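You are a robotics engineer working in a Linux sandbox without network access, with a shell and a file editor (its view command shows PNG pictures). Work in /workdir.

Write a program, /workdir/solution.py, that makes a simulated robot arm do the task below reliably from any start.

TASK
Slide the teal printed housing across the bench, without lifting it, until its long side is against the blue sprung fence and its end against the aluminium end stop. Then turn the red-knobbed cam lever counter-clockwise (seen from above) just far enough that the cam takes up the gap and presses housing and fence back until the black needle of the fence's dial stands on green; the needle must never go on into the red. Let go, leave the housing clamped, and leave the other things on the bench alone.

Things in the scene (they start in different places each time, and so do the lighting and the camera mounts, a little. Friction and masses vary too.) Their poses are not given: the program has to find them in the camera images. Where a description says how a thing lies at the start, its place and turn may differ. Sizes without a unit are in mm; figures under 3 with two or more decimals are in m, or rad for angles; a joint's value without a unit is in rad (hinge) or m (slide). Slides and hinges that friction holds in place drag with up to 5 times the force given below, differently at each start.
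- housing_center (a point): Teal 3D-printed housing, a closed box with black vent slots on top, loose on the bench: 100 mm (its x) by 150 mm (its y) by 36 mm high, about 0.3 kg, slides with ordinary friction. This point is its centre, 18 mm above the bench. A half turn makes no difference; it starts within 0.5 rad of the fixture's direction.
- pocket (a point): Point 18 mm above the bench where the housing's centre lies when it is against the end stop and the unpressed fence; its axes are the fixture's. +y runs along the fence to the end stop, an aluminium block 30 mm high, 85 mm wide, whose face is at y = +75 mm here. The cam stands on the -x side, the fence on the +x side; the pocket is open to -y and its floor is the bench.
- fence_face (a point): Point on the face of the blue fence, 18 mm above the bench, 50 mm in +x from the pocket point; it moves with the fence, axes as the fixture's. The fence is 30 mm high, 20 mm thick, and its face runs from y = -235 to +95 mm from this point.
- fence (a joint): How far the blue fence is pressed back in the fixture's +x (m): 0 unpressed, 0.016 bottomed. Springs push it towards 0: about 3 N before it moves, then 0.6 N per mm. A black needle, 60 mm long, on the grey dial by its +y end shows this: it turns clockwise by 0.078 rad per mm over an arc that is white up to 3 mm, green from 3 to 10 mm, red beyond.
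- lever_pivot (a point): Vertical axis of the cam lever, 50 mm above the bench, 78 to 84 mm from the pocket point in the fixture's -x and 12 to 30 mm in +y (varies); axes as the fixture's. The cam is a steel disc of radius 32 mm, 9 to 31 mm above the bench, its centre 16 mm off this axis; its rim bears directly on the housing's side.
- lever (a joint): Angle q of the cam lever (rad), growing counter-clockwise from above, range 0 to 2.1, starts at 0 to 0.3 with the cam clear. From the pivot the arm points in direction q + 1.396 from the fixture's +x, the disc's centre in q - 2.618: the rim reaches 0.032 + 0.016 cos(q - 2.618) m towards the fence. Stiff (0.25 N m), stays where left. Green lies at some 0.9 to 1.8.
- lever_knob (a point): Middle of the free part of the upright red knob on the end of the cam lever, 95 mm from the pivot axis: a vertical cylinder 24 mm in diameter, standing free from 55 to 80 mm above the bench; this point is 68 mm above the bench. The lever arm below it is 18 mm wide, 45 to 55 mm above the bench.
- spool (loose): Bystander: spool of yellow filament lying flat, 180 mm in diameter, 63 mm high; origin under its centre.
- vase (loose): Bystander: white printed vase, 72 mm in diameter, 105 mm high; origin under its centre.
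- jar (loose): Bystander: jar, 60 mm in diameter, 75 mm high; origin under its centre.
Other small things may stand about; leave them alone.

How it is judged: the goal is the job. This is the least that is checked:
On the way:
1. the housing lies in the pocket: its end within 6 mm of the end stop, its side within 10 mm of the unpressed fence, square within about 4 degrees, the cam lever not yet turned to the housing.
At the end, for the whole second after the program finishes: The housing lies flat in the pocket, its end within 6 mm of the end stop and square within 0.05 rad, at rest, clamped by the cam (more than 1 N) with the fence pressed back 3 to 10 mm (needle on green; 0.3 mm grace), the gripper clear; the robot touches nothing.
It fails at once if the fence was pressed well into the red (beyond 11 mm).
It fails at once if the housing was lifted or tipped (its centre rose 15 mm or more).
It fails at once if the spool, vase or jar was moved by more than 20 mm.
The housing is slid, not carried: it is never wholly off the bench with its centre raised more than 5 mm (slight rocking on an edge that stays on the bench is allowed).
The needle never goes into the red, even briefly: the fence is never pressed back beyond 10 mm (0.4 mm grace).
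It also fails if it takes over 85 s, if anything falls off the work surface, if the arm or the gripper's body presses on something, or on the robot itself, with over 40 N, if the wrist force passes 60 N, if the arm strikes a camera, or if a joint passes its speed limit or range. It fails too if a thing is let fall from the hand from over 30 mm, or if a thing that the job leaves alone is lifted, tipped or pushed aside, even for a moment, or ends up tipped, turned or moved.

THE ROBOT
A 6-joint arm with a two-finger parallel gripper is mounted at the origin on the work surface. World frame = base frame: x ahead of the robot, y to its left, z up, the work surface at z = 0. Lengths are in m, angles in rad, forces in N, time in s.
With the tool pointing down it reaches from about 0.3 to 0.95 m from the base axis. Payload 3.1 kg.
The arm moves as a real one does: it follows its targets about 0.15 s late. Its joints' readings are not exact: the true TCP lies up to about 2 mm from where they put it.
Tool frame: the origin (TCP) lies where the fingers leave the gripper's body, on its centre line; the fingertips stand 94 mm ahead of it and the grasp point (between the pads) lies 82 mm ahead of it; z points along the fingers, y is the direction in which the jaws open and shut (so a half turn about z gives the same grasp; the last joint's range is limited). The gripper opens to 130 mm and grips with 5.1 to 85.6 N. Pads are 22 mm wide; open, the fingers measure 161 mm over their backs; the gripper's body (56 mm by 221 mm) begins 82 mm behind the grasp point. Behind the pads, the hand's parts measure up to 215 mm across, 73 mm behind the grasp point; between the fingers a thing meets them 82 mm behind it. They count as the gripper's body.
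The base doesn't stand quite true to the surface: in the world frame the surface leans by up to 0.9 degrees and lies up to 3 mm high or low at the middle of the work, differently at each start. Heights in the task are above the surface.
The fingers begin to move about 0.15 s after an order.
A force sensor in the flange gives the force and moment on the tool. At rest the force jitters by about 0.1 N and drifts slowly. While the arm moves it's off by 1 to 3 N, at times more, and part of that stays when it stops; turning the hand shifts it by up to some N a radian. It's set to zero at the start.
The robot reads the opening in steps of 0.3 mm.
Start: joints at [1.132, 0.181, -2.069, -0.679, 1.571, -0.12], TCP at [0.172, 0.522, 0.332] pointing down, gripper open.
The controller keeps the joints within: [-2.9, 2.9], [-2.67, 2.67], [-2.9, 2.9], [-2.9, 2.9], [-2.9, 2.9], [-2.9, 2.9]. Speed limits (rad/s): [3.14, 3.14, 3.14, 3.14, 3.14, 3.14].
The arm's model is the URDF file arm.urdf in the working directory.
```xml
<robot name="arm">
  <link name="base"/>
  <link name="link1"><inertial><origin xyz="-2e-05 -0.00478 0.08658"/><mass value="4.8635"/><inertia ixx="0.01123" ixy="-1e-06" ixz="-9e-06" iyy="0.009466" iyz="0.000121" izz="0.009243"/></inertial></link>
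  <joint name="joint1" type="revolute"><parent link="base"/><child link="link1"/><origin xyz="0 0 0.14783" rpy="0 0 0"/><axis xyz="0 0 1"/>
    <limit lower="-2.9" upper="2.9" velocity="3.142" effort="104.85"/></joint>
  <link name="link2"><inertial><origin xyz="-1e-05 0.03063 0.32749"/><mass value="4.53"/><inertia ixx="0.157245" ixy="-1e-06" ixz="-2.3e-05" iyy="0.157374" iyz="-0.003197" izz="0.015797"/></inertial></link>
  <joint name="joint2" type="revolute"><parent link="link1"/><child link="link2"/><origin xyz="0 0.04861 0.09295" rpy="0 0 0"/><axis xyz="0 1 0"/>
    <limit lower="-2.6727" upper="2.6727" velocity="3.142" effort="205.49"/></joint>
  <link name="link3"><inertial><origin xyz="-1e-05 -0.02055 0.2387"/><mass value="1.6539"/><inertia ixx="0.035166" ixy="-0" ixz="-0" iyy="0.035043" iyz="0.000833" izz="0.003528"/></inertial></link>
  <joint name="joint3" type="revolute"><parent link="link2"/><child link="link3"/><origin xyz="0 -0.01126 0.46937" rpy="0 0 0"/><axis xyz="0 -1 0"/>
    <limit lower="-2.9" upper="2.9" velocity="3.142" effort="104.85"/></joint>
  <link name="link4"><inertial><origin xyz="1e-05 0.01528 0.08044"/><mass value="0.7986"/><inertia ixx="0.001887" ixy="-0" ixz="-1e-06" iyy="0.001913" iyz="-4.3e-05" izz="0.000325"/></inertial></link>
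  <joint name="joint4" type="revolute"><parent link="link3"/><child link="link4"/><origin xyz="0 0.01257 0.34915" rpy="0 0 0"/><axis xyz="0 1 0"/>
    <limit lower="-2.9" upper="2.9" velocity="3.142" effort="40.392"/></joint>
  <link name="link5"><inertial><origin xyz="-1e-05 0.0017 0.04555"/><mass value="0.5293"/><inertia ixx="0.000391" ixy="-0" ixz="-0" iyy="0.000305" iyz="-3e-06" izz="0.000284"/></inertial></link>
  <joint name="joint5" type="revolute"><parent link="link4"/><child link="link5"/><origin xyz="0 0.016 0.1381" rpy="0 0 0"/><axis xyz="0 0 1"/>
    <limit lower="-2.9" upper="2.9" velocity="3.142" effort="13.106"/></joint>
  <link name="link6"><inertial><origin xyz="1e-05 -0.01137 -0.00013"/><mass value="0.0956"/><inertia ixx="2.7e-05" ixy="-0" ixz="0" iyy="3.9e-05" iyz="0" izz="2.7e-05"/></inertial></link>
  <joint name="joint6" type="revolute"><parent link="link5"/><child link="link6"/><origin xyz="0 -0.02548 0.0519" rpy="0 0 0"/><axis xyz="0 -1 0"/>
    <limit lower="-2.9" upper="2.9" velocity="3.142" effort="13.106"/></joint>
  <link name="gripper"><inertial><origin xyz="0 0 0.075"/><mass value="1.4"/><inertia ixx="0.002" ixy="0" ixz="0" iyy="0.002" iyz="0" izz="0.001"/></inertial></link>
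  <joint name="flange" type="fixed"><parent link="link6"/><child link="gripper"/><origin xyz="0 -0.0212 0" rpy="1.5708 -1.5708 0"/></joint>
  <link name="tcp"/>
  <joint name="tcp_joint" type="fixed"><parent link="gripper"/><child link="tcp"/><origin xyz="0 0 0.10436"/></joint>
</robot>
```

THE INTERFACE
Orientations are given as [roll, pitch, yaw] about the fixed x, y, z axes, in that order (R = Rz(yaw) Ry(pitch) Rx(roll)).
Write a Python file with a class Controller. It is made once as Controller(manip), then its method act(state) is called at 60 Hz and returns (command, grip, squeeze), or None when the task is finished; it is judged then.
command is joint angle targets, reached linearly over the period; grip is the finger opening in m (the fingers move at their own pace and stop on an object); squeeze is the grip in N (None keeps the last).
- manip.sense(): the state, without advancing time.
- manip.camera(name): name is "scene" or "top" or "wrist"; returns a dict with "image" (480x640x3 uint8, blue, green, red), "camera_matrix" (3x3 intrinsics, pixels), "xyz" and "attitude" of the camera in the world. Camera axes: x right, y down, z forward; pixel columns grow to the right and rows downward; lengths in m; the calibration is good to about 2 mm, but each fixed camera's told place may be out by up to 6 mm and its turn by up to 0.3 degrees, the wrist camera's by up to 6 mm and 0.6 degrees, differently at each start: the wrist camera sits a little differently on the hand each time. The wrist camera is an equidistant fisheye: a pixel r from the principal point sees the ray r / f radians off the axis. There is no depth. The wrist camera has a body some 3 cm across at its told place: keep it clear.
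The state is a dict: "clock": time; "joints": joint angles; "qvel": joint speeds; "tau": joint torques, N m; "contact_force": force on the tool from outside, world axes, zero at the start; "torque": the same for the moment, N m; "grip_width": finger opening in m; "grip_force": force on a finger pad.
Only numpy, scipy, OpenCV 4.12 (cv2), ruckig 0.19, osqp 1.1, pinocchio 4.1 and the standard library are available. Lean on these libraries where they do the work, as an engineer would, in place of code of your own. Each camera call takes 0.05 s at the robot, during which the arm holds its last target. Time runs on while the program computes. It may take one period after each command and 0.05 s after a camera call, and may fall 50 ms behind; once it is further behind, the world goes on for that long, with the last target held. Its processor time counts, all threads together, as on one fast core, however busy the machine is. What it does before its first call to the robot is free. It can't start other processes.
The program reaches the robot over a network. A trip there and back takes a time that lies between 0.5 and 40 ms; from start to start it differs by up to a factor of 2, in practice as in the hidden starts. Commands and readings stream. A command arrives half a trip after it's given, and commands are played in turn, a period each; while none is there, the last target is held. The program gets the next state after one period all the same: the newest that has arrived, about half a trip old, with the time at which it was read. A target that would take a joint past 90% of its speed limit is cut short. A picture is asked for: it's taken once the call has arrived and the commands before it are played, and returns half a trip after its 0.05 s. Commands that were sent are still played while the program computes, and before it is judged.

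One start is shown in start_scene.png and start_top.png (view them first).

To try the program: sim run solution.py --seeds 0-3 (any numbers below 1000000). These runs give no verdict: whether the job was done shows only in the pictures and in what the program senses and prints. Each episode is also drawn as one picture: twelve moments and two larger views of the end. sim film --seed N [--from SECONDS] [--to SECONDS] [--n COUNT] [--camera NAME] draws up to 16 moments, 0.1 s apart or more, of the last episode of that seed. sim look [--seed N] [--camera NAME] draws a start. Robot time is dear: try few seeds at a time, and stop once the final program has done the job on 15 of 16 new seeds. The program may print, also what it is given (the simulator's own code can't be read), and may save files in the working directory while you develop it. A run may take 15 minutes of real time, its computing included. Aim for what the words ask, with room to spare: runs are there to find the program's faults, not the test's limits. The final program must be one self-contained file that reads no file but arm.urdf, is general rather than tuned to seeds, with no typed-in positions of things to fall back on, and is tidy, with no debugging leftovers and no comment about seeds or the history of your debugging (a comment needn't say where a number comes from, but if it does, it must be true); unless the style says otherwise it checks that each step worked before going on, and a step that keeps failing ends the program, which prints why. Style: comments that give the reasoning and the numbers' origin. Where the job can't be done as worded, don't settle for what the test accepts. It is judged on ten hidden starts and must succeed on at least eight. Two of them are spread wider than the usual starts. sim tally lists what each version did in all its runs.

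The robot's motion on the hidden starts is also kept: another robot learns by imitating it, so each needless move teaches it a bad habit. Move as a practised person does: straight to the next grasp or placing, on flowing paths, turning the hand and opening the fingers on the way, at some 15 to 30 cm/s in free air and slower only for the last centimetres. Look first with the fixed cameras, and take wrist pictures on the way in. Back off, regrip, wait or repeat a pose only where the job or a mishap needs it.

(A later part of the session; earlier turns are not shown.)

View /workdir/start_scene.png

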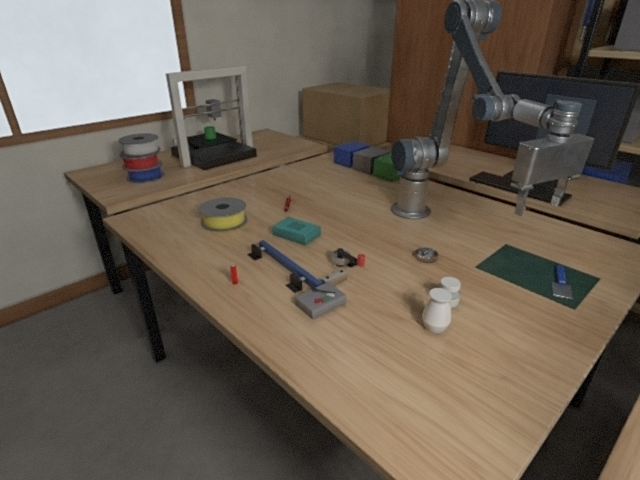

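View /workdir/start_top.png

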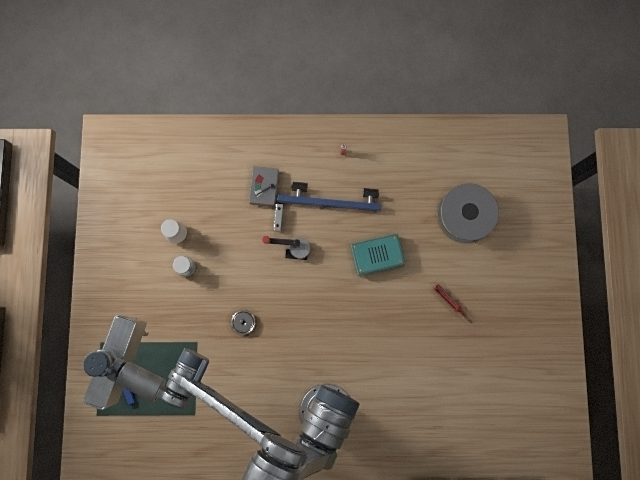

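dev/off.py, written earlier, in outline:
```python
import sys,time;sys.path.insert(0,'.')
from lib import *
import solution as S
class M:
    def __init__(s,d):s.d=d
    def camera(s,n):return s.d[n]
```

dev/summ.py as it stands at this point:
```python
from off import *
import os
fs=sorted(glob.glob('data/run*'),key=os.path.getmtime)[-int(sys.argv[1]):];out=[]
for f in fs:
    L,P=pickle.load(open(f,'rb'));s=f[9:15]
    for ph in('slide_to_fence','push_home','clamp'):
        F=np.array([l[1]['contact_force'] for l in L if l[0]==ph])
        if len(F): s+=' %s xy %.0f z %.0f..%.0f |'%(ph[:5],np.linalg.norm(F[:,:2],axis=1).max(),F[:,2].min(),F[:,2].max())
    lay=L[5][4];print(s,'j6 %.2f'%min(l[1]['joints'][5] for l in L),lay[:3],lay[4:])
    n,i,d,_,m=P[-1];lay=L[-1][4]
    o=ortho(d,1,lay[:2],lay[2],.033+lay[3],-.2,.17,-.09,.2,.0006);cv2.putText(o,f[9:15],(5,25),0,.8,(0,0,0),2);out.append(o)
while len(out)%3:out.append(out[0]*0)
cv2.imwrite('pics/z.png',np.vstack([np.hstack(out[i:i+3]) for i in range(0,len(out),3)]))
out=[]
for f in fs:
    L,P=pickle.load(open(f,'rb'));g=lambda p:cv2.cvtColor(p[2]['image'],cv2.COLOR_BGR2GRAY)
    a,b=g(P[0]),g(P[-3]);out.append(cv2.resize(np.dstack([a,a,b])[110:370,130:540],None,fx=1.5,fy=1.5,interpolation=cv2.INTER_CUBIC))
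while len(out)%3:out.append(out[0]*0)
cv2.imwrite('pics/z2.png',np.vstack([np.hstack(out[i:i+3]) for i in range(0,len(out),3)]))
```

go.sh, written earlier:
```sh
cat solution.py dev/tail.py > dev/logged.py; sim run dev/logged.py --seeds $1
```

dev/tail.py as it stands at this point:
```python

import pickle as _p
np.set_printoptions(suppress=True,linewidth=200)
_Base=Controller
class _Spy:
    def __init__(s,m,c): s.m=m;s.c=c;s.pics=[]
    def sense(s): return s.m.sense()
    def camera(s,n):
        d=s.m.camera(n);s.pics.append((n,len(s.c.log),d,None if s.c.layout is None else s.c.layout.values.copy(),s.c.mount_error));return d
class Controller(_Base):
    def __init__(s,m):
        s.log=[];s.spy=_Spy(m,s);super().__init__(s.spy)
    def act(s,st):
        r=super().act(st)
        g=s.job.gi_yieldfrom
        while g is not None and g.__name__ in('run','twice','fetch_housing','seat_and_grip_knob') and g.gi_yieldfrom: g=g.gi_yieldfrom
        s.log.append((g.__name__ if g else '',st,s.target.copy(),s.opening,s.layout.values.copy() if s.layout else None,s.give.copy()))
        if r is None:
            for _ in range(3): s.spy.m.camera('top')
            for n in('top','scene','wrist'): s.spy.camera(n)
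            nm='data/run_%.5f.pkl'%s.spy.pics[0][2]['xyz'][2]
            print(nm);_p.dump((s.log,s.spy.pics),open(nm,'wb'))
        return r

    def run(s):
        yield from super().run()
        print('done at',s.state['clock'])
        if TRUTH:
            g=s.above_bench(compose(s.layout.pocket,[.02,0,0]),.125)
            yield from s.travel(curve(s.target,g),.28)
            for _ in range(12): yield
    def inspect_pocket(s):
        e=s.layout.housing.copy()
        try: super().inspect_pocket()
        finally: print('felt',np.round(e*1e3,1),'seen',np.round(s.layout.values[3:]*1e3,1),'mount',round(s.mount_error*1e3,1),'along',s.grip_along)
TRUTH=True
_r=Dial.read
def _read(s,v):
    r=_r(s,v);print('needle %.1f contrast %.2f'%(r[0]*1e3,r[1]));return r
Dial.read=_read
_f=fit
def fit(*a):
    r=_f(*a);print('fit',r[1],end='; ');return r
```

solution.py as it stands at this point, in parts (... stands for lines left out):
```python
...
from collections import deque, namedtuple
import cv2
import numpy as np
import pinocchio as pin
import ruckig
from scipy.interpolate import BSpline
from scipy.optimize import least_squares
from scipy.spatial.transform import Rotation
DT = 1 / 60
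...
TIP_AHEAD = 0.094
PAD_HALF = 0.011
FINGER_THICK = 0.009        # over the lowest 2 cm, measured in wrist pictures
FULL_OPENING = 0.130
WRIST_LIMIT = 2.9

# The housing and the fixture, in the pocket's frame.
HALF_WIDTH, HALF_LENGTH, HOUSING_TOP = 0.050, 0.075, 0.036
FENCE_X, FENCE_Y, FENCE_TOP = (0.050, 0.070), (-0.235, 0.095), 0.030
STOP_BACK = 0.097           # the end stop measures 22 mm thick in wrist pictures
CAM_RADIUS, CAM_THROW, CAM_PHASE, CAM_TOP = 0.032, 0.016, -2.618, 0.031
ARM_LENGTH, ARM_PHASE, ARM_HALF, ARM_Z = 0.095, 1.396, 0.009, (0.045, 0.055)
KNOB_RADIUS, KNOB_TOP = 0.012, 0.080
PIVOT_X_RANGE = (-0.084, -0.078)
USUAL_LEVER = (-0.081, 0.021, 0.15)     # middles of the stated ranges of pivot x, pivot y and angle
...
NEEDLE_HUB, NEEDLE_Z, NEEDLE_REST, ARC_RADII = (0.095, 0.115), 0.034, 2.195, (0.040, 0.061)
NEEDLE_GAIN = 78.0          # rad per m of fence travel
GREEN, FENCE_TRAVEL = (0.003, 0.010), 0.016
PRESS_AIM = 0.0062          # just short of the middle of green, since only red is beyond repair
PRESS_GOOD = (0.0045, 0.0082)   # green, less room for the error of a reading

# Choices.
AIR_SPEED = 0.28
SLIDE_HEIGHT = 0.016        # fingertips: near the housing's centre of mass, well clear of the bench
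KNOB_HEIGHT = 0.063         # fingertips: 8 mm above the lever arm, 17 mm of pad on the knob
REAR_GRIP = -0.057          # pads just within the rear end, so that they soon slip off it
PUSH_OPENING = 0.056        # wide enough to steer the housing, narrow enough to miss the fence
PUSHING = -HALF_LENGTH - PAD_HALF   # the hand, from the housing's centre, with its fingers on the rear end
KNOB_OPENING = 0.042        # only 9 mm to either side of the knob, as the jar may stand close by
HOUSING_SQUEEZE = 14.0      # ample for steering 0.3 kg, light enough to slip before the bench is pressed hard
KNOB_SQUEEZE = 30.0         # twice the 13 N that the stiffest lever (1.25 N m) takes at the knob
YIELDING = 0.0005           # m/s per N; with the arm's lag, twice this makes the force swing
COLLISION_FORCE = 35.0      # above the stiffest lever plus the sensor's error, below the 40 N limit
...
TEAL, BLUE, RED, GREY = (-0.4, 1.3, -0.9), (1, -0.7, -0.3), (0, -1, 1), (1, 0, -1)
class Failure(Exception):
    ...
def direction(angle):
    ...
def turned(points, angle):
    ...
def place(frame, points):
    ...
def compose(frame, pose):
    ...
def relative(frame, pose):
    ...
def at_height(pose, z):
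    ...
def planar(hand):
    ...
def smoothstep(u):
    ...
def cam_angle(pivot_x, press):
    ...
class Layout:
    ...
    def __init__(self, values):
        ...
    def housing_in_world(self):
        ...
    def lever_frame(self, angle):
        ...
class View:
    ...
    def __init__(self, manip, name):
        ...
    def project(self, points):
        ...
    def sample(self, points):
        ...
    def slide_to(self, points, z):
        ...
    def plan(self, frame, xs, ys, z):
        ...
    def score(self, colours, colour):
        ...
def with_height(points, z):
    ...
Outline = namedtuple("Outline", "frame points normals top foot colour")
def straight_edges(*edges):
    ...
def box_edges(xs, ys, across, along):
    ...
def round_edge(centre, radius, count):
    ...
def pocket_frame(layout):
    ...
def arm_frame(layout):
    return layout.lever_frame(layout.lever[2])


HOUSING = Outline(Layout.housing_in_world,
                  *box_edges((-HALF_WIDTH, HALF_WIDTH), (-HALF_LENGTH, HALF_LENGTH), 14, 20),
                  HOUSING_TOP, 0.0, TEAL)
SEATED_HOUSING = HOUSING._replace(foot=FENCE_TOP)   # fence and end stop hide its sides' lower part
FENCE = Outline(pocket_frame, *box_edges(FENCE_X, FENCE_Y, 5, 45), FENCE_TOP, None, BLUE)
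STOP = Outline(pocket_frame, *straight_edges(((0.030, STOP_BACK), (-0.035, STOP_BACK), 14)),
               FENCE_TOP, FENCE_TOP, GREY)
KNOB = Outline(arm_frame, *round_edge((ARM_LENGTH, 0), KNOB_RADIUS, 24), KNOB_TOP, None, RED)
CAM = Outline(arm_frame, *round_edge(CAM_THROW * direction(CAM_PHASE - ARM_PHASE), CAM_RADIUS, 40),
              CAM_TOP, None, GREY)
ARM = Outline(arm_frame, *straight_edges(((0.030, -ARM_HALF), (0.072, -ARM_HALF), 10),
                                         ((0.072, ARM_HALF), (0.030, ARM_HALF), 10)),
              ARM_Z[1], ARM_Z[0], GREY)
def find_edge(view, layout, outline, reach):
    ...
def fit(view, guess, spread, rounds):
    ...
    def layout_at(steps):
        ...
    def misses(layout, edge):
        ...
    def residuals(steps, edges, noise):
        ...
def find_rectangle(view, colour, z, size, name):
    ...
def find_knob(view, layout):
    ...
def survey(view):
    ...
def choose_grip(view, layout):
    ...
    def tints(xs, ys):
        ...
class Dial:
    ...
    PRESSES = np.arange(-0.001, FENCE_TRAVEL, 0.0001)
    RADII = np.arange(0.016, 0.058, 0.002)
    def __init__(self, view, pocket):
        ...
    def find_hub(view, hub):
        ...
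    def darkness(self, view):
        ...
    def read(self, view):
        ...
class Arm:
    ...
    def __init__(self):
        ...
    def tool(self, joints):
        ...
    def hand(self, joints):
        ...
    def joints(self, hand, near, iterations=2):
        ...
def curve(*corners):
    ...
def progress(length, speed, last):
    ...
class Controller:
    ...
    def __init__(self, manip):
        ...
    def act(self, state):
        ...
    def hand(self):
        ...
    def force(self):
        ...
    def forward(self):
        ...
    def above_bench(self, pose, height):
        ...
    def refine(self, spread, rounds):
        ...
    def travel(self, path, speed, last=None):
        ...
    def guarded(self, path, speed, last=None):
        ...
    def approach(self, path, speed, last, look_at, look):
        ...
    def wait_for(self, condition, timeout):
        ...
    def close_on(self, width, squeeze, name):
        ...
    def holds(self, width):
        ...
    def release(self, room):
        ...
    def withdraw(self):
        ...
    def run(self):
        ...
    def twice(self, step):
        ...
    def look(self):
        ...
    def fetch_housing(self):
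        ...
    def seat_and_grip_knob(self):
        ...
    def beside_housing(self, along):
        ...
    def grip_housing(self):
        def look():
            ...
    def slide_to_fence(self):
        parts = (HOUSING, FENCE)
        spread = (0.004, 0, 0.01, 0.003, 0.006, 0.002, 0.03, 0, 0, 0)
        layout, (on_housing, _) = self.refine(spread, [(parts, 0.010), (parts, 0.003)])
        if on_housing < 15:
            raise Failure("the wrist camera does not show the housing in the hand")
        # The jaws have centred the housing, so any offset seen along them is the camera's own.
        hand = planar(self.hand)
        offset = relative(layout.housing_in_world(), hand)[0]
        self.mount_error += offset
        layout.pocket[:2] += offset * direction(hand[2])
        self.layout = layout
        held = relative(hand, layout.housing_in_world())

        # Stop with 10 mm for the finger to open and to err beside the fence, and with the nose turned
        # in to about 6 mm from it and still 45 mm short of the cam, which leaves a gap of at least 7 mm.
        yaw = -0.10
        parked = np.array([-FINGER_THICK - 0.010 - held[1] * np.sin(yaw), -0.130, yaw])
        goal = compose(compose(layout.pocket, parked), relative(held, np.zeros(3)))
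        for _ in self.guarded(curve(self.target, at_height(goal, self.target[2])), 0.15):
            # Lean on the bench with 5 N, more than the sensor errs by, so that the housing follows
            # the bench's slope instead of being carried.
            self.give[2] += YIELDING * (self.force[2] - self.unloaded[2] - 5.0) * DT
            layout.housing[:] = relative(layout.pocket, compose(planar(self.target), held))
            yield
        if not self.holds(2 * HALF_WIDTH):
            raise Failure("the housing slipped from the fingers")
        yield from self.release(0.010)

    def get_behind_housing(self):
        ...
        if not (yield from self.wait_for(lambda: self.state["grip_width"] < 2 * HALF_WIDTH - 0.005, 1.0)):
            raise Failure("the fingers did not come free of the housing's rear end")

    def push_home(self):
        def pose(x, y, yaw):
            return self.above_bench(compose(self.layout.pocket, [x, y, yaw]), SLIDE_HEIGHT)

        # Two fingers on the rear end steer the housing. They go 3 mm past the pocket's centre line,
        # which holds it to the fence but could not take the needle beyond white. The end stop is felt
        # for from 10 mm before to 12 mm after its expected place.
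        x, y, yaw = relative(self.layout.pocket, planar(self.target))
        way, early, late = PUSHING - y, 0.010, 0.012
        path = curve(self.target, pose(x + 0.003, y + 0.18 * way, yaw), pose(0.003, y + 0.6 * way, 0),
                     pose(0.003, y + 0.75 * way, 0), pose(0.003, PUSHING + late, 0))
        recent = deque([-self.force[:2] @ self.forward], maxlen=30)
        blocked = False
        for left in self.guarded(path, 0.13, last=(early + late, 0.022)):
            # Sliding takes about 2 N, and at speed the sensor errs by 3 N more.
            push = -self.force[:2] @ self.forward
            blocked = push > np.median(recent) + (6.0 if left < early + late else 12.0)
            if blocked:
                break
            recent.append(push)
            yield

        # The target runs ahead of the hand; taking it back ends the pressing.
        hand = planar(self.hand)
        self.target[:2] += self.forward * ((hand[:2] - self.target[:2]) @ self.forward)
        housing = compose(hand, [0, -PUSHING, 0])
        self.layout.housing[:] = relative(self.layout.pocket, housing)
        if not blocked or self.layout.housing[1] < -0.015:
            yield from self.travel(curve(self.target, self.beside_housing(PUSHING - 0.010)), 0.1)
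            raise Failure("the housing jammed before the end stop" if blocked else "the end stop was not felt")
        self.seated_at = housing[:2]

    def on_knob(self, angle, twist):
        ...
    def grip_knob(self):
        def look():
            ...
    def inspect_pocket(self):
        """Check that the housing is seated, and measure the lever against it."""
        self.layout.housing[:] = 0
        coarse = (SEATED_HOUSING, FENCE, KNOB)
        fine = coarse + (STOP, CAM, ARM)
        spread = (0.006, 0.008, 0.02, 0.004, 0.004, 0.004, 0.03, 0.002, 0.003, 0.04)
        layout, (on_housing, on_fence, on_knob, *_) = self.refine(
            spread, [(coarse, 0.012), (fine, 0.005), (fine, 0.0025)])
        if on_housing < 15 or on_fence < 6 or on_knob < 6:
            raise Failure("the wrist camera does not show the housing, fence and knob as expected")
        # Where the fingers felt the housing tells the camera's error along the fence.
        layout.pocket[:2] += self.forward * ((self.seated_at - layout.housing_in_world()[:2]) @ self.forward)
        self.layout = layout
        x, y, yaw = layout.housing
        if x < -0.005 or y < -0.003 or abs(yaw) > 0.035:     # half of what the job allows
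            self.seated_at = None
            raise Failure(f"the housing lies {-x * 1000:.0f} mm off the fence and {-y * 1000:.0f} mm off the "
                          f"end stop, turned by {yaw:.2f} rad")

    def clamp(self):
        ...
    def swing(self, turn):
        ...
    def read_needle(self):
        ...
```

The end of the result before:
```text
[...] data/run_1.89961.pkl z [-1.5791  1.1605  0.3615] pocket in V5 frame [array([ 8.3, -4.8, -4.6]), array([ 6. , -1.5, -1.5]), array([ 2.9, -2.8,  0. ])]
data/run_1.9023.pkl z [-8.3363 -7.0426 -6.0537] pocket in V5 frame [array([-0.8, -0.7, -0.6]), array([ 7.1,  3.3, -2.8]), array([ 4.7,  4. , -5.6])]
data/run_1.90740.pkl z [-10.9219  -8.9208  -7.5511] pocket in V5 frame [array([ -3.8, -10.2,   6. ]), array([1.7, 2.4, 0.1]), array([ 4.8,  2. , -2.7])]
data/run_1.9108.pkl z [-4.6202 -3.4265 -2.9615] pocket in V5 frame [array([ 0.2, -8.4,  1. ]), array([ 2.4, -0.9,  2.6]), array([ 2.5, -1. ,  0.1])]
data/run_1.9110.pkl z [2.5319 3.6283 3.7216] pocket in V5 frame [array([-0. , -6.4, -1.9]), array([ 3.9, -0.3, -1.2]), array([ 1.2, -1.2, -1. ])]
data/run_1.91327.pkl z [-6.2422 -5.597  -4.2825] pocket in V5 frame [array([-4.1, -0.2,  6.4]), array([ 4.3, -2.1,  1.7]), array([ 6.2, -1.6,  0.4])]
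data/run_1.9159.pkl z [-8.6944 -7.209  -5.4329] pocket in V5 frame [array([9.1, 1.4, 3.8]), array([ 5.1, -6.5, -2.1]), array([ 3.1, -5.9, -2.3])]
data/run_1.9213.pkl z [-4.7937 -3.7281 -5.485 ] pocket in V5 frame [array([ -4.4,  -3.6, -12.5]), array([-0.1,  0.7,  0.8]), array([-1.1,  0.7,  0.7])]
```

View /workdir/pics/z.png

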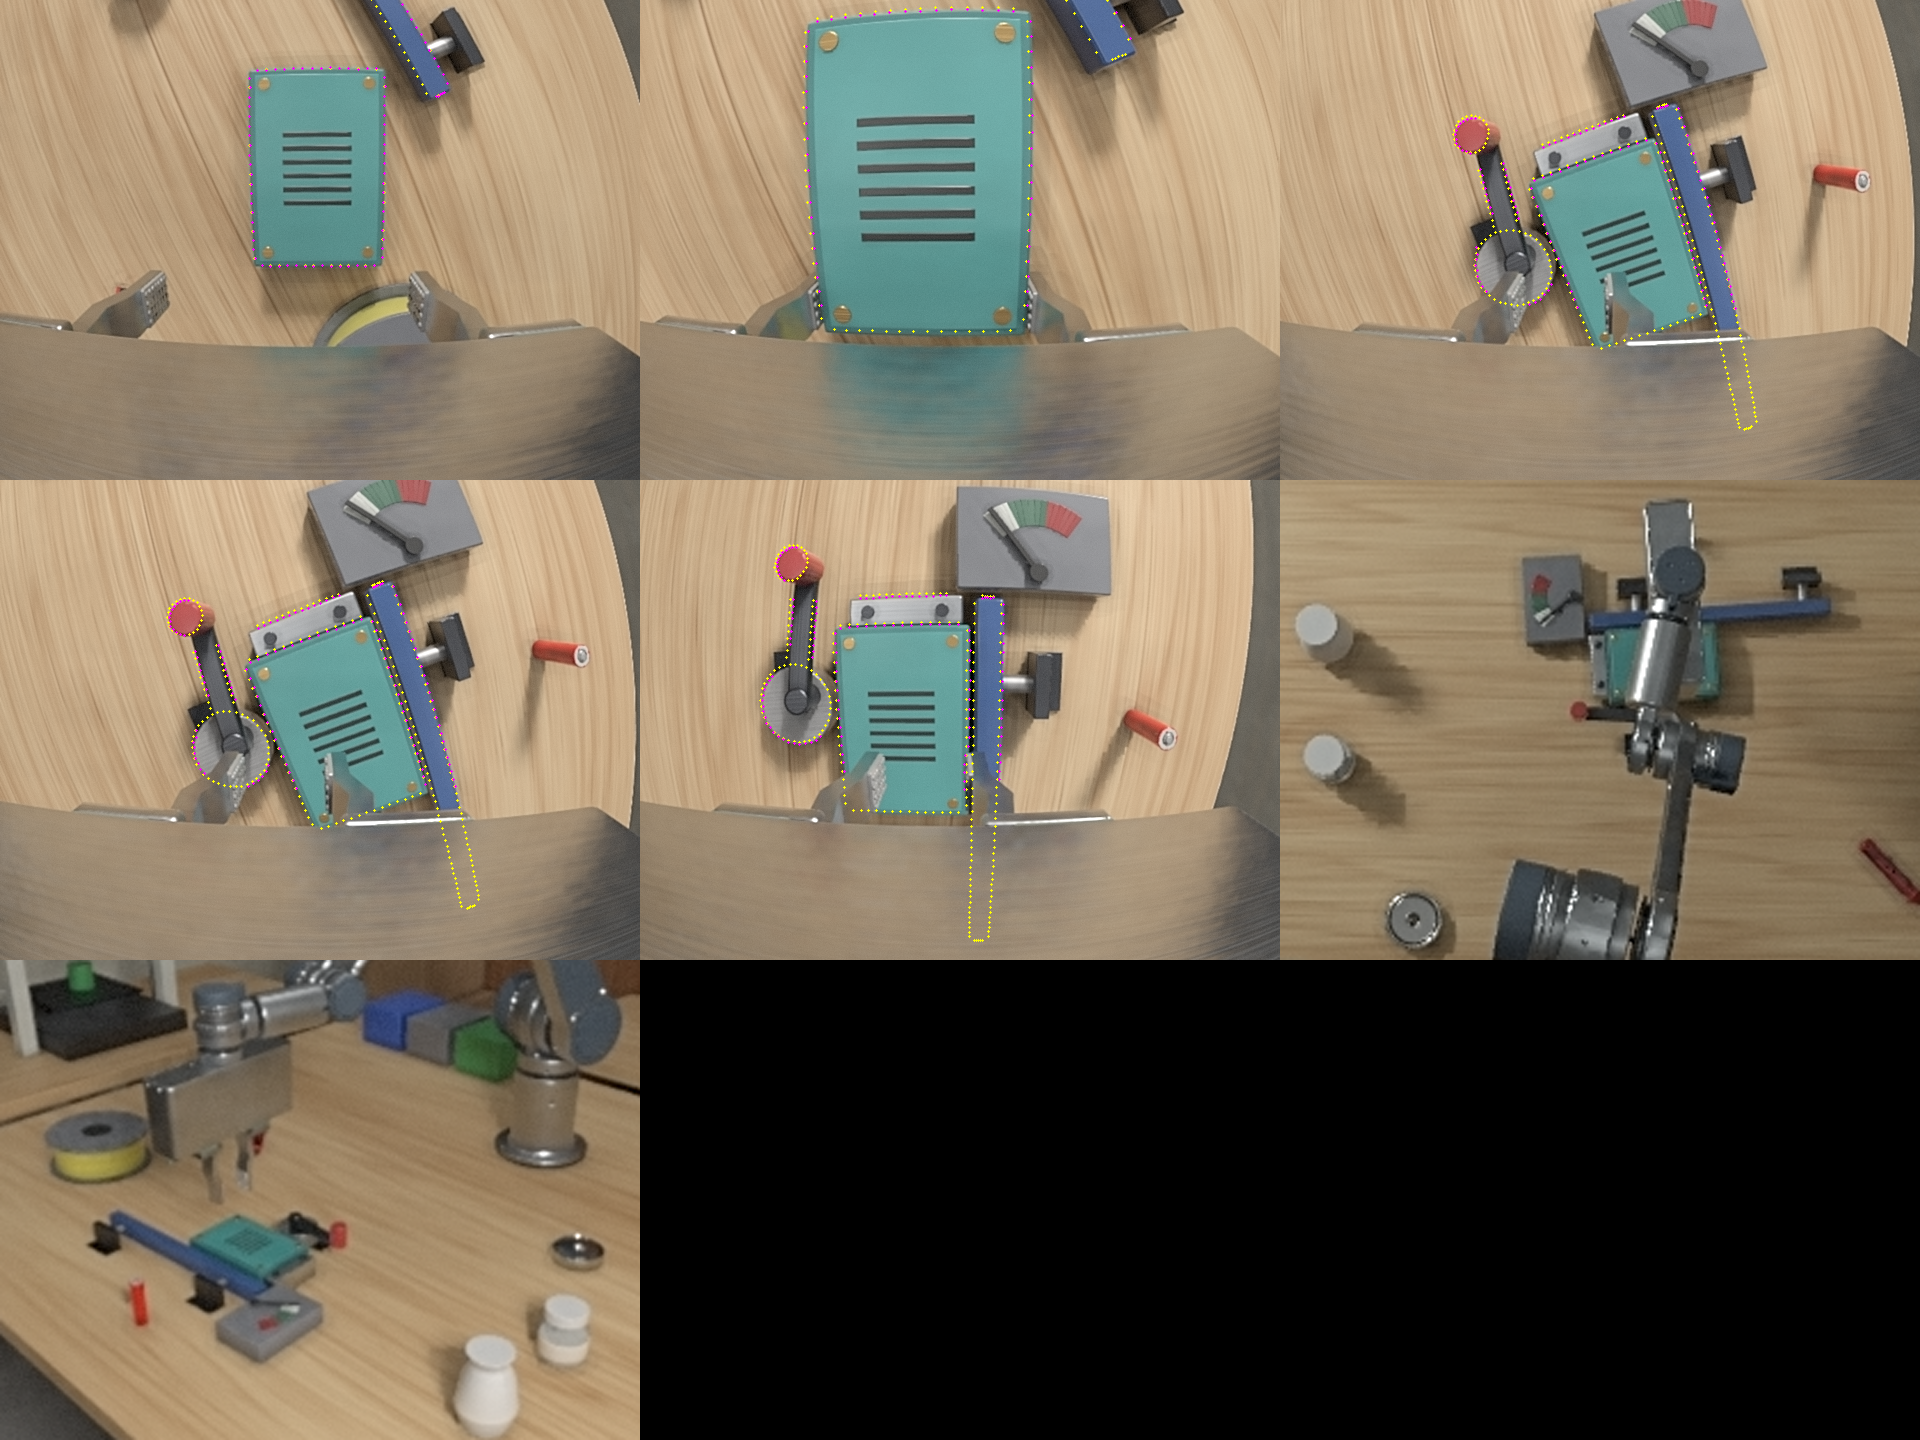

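```bash
cd /workdir; cat > dev/m9.py <<'E'
from off import *
P,_=pickle.load(open(sorted(glob.glob('data/hover*'))[0],'rb'))
cv2.imwrite('pics/z.png',np.hstack([cv2.resize(P[2]['wrist']['image'][205:285,225:305],None,fx=9,fy=9,interpolation=cv2.INTER_CUBIC),cv2.resize(P[1]['wrist']['image'][290:370,240:320],None,fx=9,fy=9,interpolation=cv2.INTER_CUBIC)]))
for top in (.036,.033):
  H=S.HOUSING._replace(top=top);HS=S.SEATED_HOUSING._replace(top=top);S.HOUSING=H;R=[]
  for f in sorted(glob.glob('data/run*')):
    L,P=pickle.load(open(f,'rb'));W=[p for p in P if p[0]=='wrist'];V=lambda p:S.View(M({p[0]:p[2]}),p[0])
    l0=S.survey(V(P[0]));pa=(H,S.FENCE)
    l2,_=S.fit(V(W[0]),l0,(0.012, 0.012, 0.02, 0.005, 0.002, 0.002, 0.02, 0, 0, 0),[(pa,.022),(pa,.006),(pa,.003)])
    hand=S.planar(tip(L[W[1][1]][1]['joints']))
    l3,_=S.fit(V(W[1]),l2,(0.004, 0, 0.01, 0.003, 0.006, 0.002, 0.03, 0, 0, 0),[(pa,.01),(pa,.003)])
    l3b,_=S.fit(V(W[1]),l2,(0, 0, 0, 0.003, 0.006, 0.002, 0.03, 0, 0, 0),[((H,),.01),((H,),.003)])
    g=S.Layout(l3.values);g.housing[:]=0;c=(HS,S.FENCE,S.KNOB);fi=c+(S.STOP,S.CAM,S.ARM)
    l5,_=S.fit(V(W[2]),g,(0.006, 0.008, 0.02, 0.004, 0.004, 0.004, 0.03, 0.002, 0.003, 0.04),[(c,.012),(fi,.005),(fi,.0025)])
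    e=lambda l:S.place(S.relative(l5.pocket,l.pocket),(0,-.1))[0]*1e3
    R.append([l2.bench[0]*1e3,l3.bench[0]*1e3,l5.bench[0]*1e3,e(l2),e(l3),(l2.housing[0]-l0.housing[0])*1e3,l5.housing[0]*1e3,l5.housing[1]*1e3,l5.lever[0]*1e3,(l0.lever[0]-l5.lever[0])*1e3])
  R=np.array(R);print(top,'z2 z3 z5 e2 e3 rel2-rel0 hx hy P dP');print(R.round(1));print(R.mean(0).round(1),R.std(0).round(1))
E
python dev/m9.py
```

View /workdir/pics/z.png

```text
0.036 z2 z3 z5 e2 e3 rel2-rel0 hx hy P dP
[[ -5.3  -4.5  -6.5  -0.   -0.1  -1.5  -5.4   0.2 -80.8   0.6]
 [ -4.5  -1.6  -1.1   7.4   7.6  -3.3   0.2  -0.8 -82.2   1. ]
 [ -9.8  -8.9 -11.1   3.3   4.3  -2.5   0.5  -0.4 -84.4   1.6]
 [ -3.   -2.    0.9  -0.2   0.   -2.3  -0.5  -0.6 -83.    0.9]
 [ -1.6   1.2   0.7   2.8   2.7  -2.4  -0.8  -1.2 -79.4  -0.5]
 [ -8.5  -7.2  -5.6   4.2   4.2  -3.6   0.2  -0.3 -84.8   1.8]
 [-10.9  -8.9  -7.8   5.    4.8  -2.2   0.5  -0.6 -83.1   1.6]
 [ -4.9  -3.5  -3.    1.6   2.7  -0.8  -0.9  -0.3 -84.5   1.4]
 [  2.7   3.7   3.7   0.9   0.7  -1.5   0.4  -0.1 -78.   -0.6]
 [ -6.2  -5.6  -4.3   5.5   6.1  -2.2  -0.2  -0.3 -79.9   0.1]
 [ -8.9  -7.2  -5.8   2.7   2.4  -3.   -0.4  -0.8 -81.4   1.1]
 [ -4.6  -3.7  -5.1  -0.9  -1.   -2.4  -0.2  -0.3 -80.5   0.3]]
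[ -5.5  -4.   -3.8   2.7   2.9  -2.3  -0.6  -0.5 -81.8   0.8] [3.6 3.7 4.  2.5 2.5 0.7 1.5 0.3 2.1 0.8]
0.033 z2 z3 z5 e2 e3 rel2-rel0 hx hy P dP
[[ -2.3  -1.5  -4.9  -0.7  -1.1  -0.8  -5.    0.3 -79.8  -0.5]
 [ -1.4   1.3   0.8   6.4   5.7  -2.5   0.7  -0.9 -80.9  -0.1]
 [ -7.   -6.   -9.5   2.6   2.8  -1.5   1.2  -0.3 -83.4   0.3]
 [ -0.    0.8   2.2  -1.1  -1.4  -2.   -0.1  -0.5 -82.3   0.1]
 [  1.2   4.2   2.5   2.    0.9  -1.5   0.   -1.  -78.4  -1.5]
 [ -5.5  -4.3  -4.1   2.7   1.8  -2.3   0.7  -0.2 -84.    1.1]
 [ -8.   -5.8  -5.8   3.7   2.5  -0.9   0.9  -0.5 -81.9   0.4]
 [ -1.6  -0.4  -0.9   0.9   1.3  -0.8   0.1  -0.2 -83.2   0.2]
 [  5.4   6.6   5.    0.1  -1.1  -0.9   0.9   0.  -77.4  -1.3]
 [ -3.4  -2.8  -2.9   4.8   4.7  -1.5   0.2  -0.4 -78.9  -1. ]
 [ -5.7  -4.3  -4.    1.9   0.8  -1.8   0.5  -0.6 -80.   -0.3]
 [ -1.8  -0.9  -3.8  -1.7  -2.2  -1.3   0.4  -0.1 -79.8  -0.4]]
[ -2.5  -1.1  -2.1   1.8   1.2  -1.5   0.1  -0.4 -80.8  -0.3] [3.6 3.7 3.9 2.3 2.3 0.6 1.6 0.4 2.  0.7]
```

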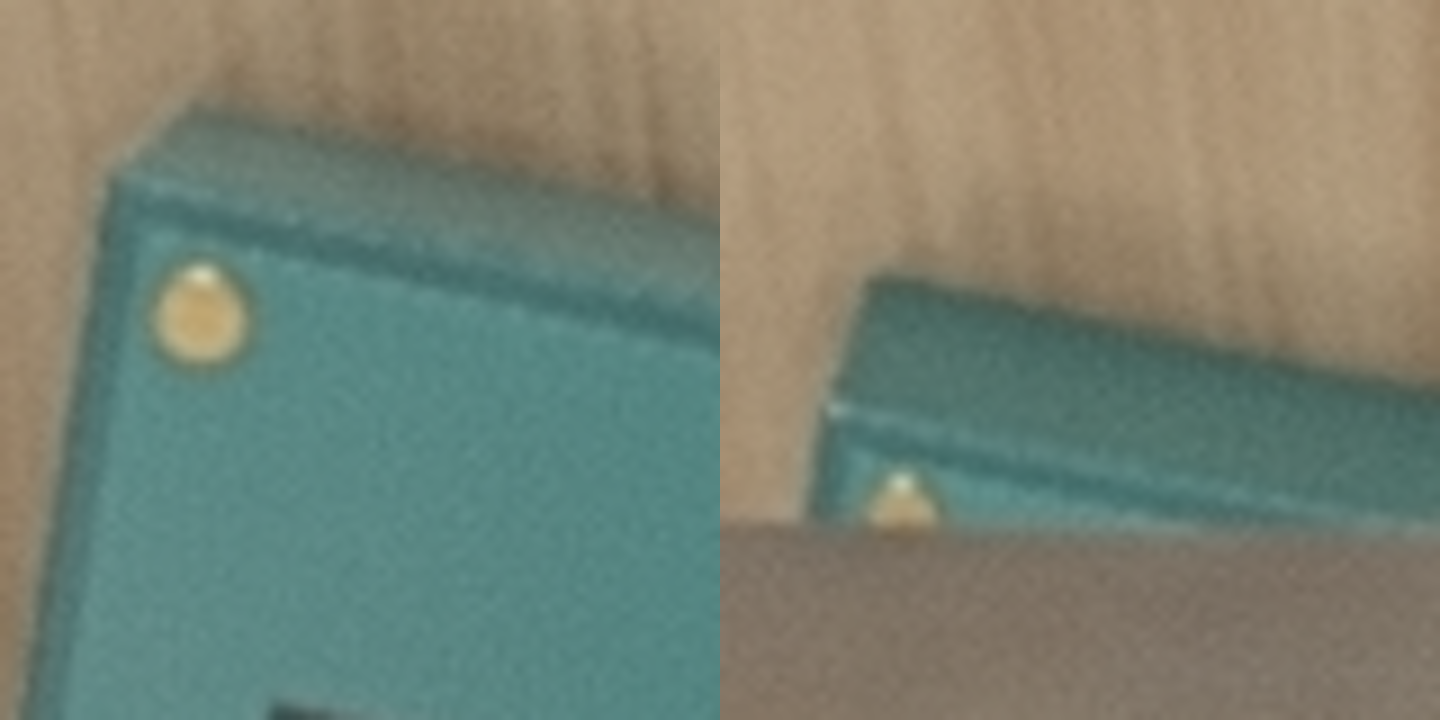

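```bash
cd /workdir; python - <<'E'
s=open('solution.py').read()
def cut(a,b,new):
    global s
    i=s.index(a);j=s.index(b,i);s=s[:i]+new+s[j:]
def rep(a,b):
    global s
    assert s.count(a)==1,a
    s=s.replace(a,b)
rep("FENCE_X, FENCE_Y, FENCE_TOP =","HOUSING_EDGE = 0.034        # its edges are rounded; at this height its outline fits the wrist pictures best\nFENCE_X, FENCE_Y, FENCE_TOP =")
rep("HOUSING_TOP, 0.0, TEAL)","HOUSING_EDGE, 0.0, TEAL)")
rep("PUSH_OPENING = 0.056 ","PUSH_OPENING = 0.050 ")
rep('''        # Stop with 10 mm for the finger to open and to err beside the fence, and with the nose turned
        # in to about 6 mm from it and still 45 mm short of the cam, which leaves a gap of at least 7 mm.''','''        # Stop with 8 mm for the finger to open and to err beside the fence, and with the nose turned
        # in to about 4 mm from it, so as to pass the cam, which leaves a gap of at least 7 mm.''')
rep("-FINGER_THICK - 0.010 -","-FINGER_THICK - 0.008 -")
rep("yield from self.release(0.010)","yield from self.release(0.009)")
cut("        # Two fingers on the rear end steer","        recent =",'''        # Two fingers on the rear end steer the housing. They straighten it only gradually, so that its
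        # nose keeps to the fence while its rear closes in. They slip sideways by some millimetres and
        # so go 8 mm past the pocket's centre line; that could not take the needle into the red even
        # if they stuck. The end stop is felt for from 10 mm before to 12 mm after its expected place.
        x, y, yaw = relative(self.layout.pocket, planar(self.target))
        way, past, early, late = PUSHING - y, 0.008, 0.010, 0.012
        path = curve(self.target, pose(x + 0.002, y + 0.2 * way, yaw), pose(past - 0.003, y + 0.7 * way, yaw / 5),
                     pose(past, y + 0.9 * way, 0), pose(past, PUSHING + late, 0))
''')
rep('''        if x < -0.005 or y < -0.003 or abs(yaw) > 0.035:     # half of what the job allows
''','''        # Limits inside the job's 10 mm, 6 mm and 0.07 rad. The cam takes up a small gap to the fence.
        if x < -0.008 or y < -0.003 or abs(yaw) > 0.04:
''')
rep('''f"end stop, turned by {yaw:.2f} rad")
''','''f"end stop, turned by {yaw:.2f} rad")
        print(f"Seated: {max(0, -x) * 1000:.1f} mm off the fence, {max(0, -y) * 1000:.1f} mm off the end stop.")
''')
open('solution.py','w').write(s)
t=open('dev/tail.py').read()
t=t.replace("    def inspect_pocket(s):",'''    def push_home(s):
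        yield from super().push_home()
        if TRUTH:
            l,_=s.refine((.004,0,.01,.002,.006,.003,.02,0,0,0),[((SEATED_HOUSING,FENCE),.012),((SEATED_HOUSING,FENCE),.003)])
            print('AT STOP hand in housing',(relative(l.housing_in_world(),planar(s.hand))*1e3).round(1),'fence moved',(relative(s.layout.pocket,l.pocket)[0]*1e3).round(1),'gap',(l.housing*1e3).round(1))
            s.spy.camera('top');print('during push',end=' ');s.dials['top'].read(View(s.spy.m,'top'));s.dials['scene'].read(View(s.spy.m,'scene'))
    def inspect_pocket(s):''')
open('dev/tail.py','w').write(t)
E
for s in 114 4 7 0; do sh dev/go.sh $s | grep -v -e drawn -e ' run$'; done; python dev/summ.py 4
```

```text
seed 114: ran (18.41 s, 0.3 s of it while the program computed)
  peaks (forces smoothed over 0.04 s; joint_speed as a share of its limit): {'wrist_N': 12.9, 'joint_speed': 0.45}
  printed:
    fit [63, 55]; fit [64, 55, 13, 21, 20]; fit [68, 15]; fit [52, 3]; fit [48, 21]; AT STOP hand in housing [  6.  -83.2  -3. ] fence moved 1.2 gap [ 0.2 -1.5  2.1]
    during push needle 0.0 contrast 1.02
    needle 0.0 contrast 1.00
    fit [48, 29, 14, 14, 14, 8]; Seated: 0.1 mm off the fence, 0.0 mm off the end stop.
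    felt [ 7.7  1.2 -3.9] seen [ -5.6  -0.1   0.2   1.2 -80.2  23.6  54.9] mount -1.1 along -0.057
    needle 5.2 contrast 0.83
    needle 6.1 contrast 1.30
    Clamped: the needle shows 5.7 mm.
    done at 15.3
    data/run_1.88540.pkl
seed 4: ran (17.24 s, 0.32 s of it while the program computed)
  peaks (forces smoothed over 0.04 s; joint_speed as a share of its limit): {'wrist_N': 17.36, 'joint_speed': 0.41}
  printed:
    fit [68, 55]; fit [68, 55, 13, 17, 20]; fit [68, 28]; fit [52, 21]; fit [47, 21]; AT STOP hand in housing [  5.3 -86.   -7.9] fence moved 1.7 gap [ 0.3 -1.5  7.9]
    during push needle 0.0 contrast 0.98
    needle 0.1 contrast 0.90
    fit [45, 24, 14, 14, 18, 12]; Seated: 0.9 mm off the fence, 0.0 mm off the end stop.
    felt [ 8.  -1.2 -2.3] seen [ -3.9  -0.9   0.2  -4.7 -79.8  18.7 132.1] mount -1.0 along -0.057
    needle 5.7 contrast 0.84
    needle 6.4 contrast 1.32
    Clamped: the needle shows 6.1 mm.
    done at 14.05
    data/run_1.92130.pkl
seed 7: ran (17.69 s, 0.29 s of it while the program computed)
  peaks (forces smoothed over 0.04 s; joint_speed as a share of its limit): {'wrist_N': 16.33, 'joint_speed': 0.43}
  printed:
    fit [68, 55]; fit [68, 55, 13, 16, 20]; fit [68, 24]; fit [50, 17]; fit [49, 20]; AT STOP hand in housing [  7.2 -84.4  -8.1] fence moved 0.2 gap [ 0.  -0.9  6.6]
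    during push needle -0.1 contrast 1.03
    needle 0.0 contrast 0.92
    fit [43, 24, 14, 14, 17, 11]; Seated: 0.1 mm off the fence, 0.6 mm off the end stop.
    felt [ 8.1  0.7 -2.3] seen [  1.7  -0.1  -0.6   4.5 -82.4  27.3  10.2] mount 0.6 along -0.057
    needle 6.2 contrast 0.91
    needle 6.7 contrast 1.30
    Clamped: the needle shows 6.5 mm.
    done at 14.4583
    data/run_1.89466.pkl
seed 0: ran (17.22 s, 0.29 s of it while the program computed)
  peaks (forces smoothed over 0.04 s; joint_speed as a share of its limit): {'wrist_N': 17.94, 'joint_speed': 0.4}
  printed:
    fit [68, 55]; fit [68, 55, 13, 17, 20]; fit [68, 24]; fit [50, 16]; fit [48, 20]; AT STOP hand in housing [  4.2 -81.8  -7.7] fence moved 2.6 gap [ 0.7 -2.8  5. ]
    during push needle 0.0 contrast 0.98
    needle 0.2 contrast 0.85
    fit [42, 22, 15, 14, 19, 15]; Seated: 0.0 mm off the fence, 0.1 mm off the end stop.
    felt [ 8.1  1.9 -1.4] seen [  2.9   0.4  -0.1  -4.2 -78.8  27.8 172.9] mount -2.4 along -0.057
    needle 5.6 contrast 0.87
    needle 6.1 contrast 1.24
    Clamped: the needle shows 5.9 mm.
    done at 14.05
    data/run_1.89352.pkl
1.8854 slide xy 4 z -1..10 | push_ xy 7 z -2..0 | clamp xy 7 z -3..7 | j6 -2.47 [ 0.6192 -0.0798  0.0847] [-0.05   -0.2425 -0.4914 -0.0804  0.0256  0.0759]
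1.9213 slide xy 4 z -0..7 | push_ xy 9 z -1..2 | clamp xy 11 z -2..4 | j6 -2.29 [ 0.5662  0.0849 -0.1741] [-0.0492 -0.2085 -0.0181 -0.08    0.0182  0.1549]
1.8946 slide xy 6 z 1..11 | push_ xy 9 z -1..3 | clamp xy 7 z -6..4 | j6 -2.50 [ 0.6295  0.1169 -0.1093] [-0.0542 -0.215  -0.2254 -0.0821  0.0272  0.0288]
1.8935 slide xy 6 z 1..7 | push_ xy 10 z -1..3 | clamp xy 8 z -5..2 | j6 -2.18 [ 0.6674  0.1038 -0.1991] [-0.0688 -0.1804 -0.4969 -0.08    0.0276  0.1833]
```

```bash
cd /workdir; python - <<'E'
s=open('solution.py').read()
i=s.index("They slip sideways");j=s.index("        x, y, yaw = relative(self.layout.pocket")
s=s[:i]+'''They slip sideways (4 to 7 mm measured) more
        # easily than the fence gives, so they go 8 mm past the pocket's centre line. The end stop is
        # felt for from 10 mm before to 12 mm after its expected place.
'''+s[j:]
open('solution.py','w').write(s)
E
cat > dev/m10.py <<'E'
from off import *
A=S.Arm();q0=np.array([1.132,.181,-2.069,-.679,1.571,-.12])
for px in(.46,.5,.72):
  for py in(-.12,.28):
    for a in(-.35,.35):
      L=S.Layout([px,py,a,0,0,0,0,-.084,.02,0]);q=q0;p=A.hand(q0)
      g=S.at_height(S.compose(L.pocket,[0,-.086,0]),.016)
      for u in np.linspace(0,1,30):q=A.joints(p+u*(g-p),q)
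      k=lambda an,tw:S.at_height(S.compose(L.lever_frame(an),[.095,0,tw-np.pi/2]),.063)
      far=S.cam_angle(-.084,.0062)+.05;tw=min(0,A.joints(k(far,0),q,12)[5]+2.85);Q=[]
      for u in np.linspace(0,1,30):q=A.joints(g+u*(k(0,tw)-g),q)
      for an in np.linspace(0,far,40):q=A.joints(k(an,tw),q);Q.append(q)
      Q=np.array(Q);print(px,py,a,'twist %.2f r %.2f'%(tw,np.hypot(*k(far,0)[:2])),Q.min(0).round(2),Q.max(0).round(2),'rate',(abs(np.diff(Q,axis=0)).max(0)/(far/39)*1.24).max().round(1))
E
python dev/m10.py
cat > dev/fault1.py <<'E'
TRUTH=False
_C=Controller
class Controller(_C):
    n=0;k=0
    def look(s):
        yield from super().look();s.grip_along=.013
    def close_on(s,w,q,name):
        yield from super().close_on(w,q,name)
        if not hasattr(s,name): setattr(s,name,1);raise Failure('injected '+name)
    def swing(s,t):
        s.n+=1;yield from super().swing(t-(.22 if s.n==1 else 0))
E
cat > dev/fault2.py <<'E'
TRUTH=False
WRIST_LIMIT=1.85
_C=Controller
class Controller(_C):
    n=0
    def swing(s,t):
        s.n+=1;yield from super().swing(t+(.16 if s.n==1 else 0))
    def push_home(s):
        yield from super().push_home()
    def inspect_pocket(s):
        super().inspect_pocket()
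        if not hasattr(s,'z'): s.z=1;s.seated_at=None;raise Failure('injected seat')
E
for k in 1 2; do cat solution.py dev/tail.py dev/fault$k.py > dev/logged.py; sim run dev/logged.py --seeds $((k+4)); done; python dev/summ.py 2
```

```text
0.46 -0.12 -0.35 twist -0.15 r 0.30 [-0.32  0.48 -3.04 -2.21  1.57 -2.85] [-0.11  0.74 -2.59 -1.51  1.57 -1.03] rate 1.6
0.46 -0.12 0.35 twist -1.23 r 0.32 [-0.7   0.51 -3.07 -2.29  1.57 -2.85] [-0.29  0.79 -2.82 -1.76  1.57 -0.8 ] rate 1.6
0.46 0.28 -0.35 twist 0.00 r 0.48 [ 0.64  0.5  -2.47 -1.4   1.57 -1.94] [ 0.76  0.6  -2.13 -1.16  1.57 -0.4 ] rate 1.3
0.46 0.28 0.35 twist 0.00 r 0.38 [ 0.54  0.48 -2.77 -1.69  1.57 -2.84] [ 0.69  0.52 -2.38 -1.34  1.57 -1.08] rate 1.5
0.5 -0.12 -0.35 twist -0.11 r 0.34 [-0.28  0.48 -2.87 -1.83  1.57 -2.85] [-0.1   0.53 -2.48 -1.41  1.57 -1.05] rate 1.6
0.5 -0.12 0.35 twist -1.16 r 0.36 [-0.63  0.48 -2.89 -1.86  1.57 -2.85] [-0.26  0.54 -2.7  -1.61  1.57 -0.84] rate 1.6
0.5 0.28 -0.35 twist 0.00 r 0.50 [ 0.61  0.52 -2.4  -1.35  1.57 -1.99] [ 0.71  0.63 -2.04 -1.1   1.57 -0.44] rate 1.3
0.5 0.28 0.35 twist -0.04 r 0.41 [ 0.49  0.48 -2.68 -1.59  1.57 -2.85] [ 0.64  0.55 -2.3  -1.28  1.57 -1.09] rate 1.5
0.72 -0.12 -0.35 twist -0.00 r 0.56 [-0.17  0.57 -2.23 -1.23  1.57 -2.85] [-0.07  0.71 -1.83 -0.97  1.57 -1.12] rate 1.4
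0.72 -0.12 0.35 twist -0.92 r 0.56 [-0.39  0.56 -2.26 -1.25  1.57 -2.85] [-0.17  0.62 -2.07 -1.12  1.57 -0.99] rate 1.5
0.72 0.28 -0.35 twist 0.00 r 0.67 [ 0.45  0.68 -1.9  -1.02  1.57 -2.2 ] [ 0.51  0.87 -1.45 -0.74  1.57 -0.6 ] rate 1.3
0.72 0.28 0.35 twist -0.21 r 0.60 [ 0.32  0.6  -2.14 -1.16  1.57 -2.85] [ 0.44  0.74 -1.77 -0.93  1.57 -1.09] rate 1.4
seed 5: ran (23.57 s, 0.29 s of it while the program computed)
  peaks (forces smoothed over 0.04 s; joint_speed as a share of its limit): {'wrist_N': 10.78, 'joint_speed': 0.42}
  printed:
    fit [68, 55]; fit [67, 55, 14, 19, 20]; fit [46, 37]; Trying again: injected housing.
    fit [47, 37]; fit [31, 24]; fit [44, 23, 14, 14, 16, 12]; Seated: 0.0 mm off the fence, 0.2 mm off the end stop.
    felt [ 8.1 -4.8 -3.6] seen [ -4.5   0.5  -0.2   1.5 -84.1  18.1 195.9] mount -2.4 along 0.013
    Trying again: injected knob.
    fit [46, 24, 14, 14, 17, 14]; Seated: 0.0 mm off the fence, 0.1 mm off the end stop.
    felt [ 0.5 -0.2  1.5] seen [ -5.    0.5  -0.1   2.4 -84.4  18.2 184.7] mount -2.4 along 0.013
    needle 3.0 contrast 1.10
    needle 4.0 contrast 1.32
    needle 5.5 contrast 0.93
    needle 6.3 contrast 1.44
    Clamped: the needle shows 5.9 mm.
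    done at 21.9167
    data/run_1.90226.pkl
seed 5 drawn, picture: /workdir/pics/film_30_5.png
1 run
seed 6: ran (20.97 s, 0.3 s of it while the program computed)
  peaks (forces smoothed over 0.04 s; joint_speed as a share of its limit): {'wrist_N': 11.25, 'joint_speed': 0.42}
  printed:
    fit [68, 55]; fit [68, 55, 14, 18, 20]; fit [68, 34]; fit [51, 27]; fit [53, 34, 13, 14, 4, 12]; Seated: 0.0 mm off the fence, 0.0 mm off the end stop.
    felt [ 8.   0.8 -2.1] seen [  4.8   0.6   0.3  -0.4 -78.5  22.7 207.2] mount -2.7 along -0.057
    Trying again: injected seat.
    fit [54, 35, 13, 14, 5, 8]; Seated: 0.0 mm off the fence, 0.0 mm off the end stop.
    felt [ 7.3  0.2 -1.4] seen [  4.5   0.6   0.2  -0.5 -77.8  23.  215. ] mount -2.7 along -0.057
    needle 8.5 contrast 0.66
    needle 9.0 contrast 1.21
    needle 6.7 contrast 0.76
    needle 7.1 contrast 1.18
    Clamped: the needle shows 6.9 mm.
    done at 19.3167
    data/run_1.91096.pkl
seed 6 drawn, picture: /workdir/pics/film_31_6.png
1 run
1.9022 slide xy 5 z -0..7 | push_ xy 10 z -1..2 | clamp xy 5 z -6..6 | j6 -2.68 [ 0.6316  0.0955 -0.0929] [-0.0947 -0.1763 -0.2617 -0.0827  0.0175  0.217 ]
1.9109 slide xy 5 z 1..12 | push_ xy 9 z -1..2 | clamp xy 8 z -3..5 | j6 -2.35 [ 0.6062  0.0802 -0.049 ] [-0.0605 -0.2403  0.3509 -0.0783  0.0242  0.2328]
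```

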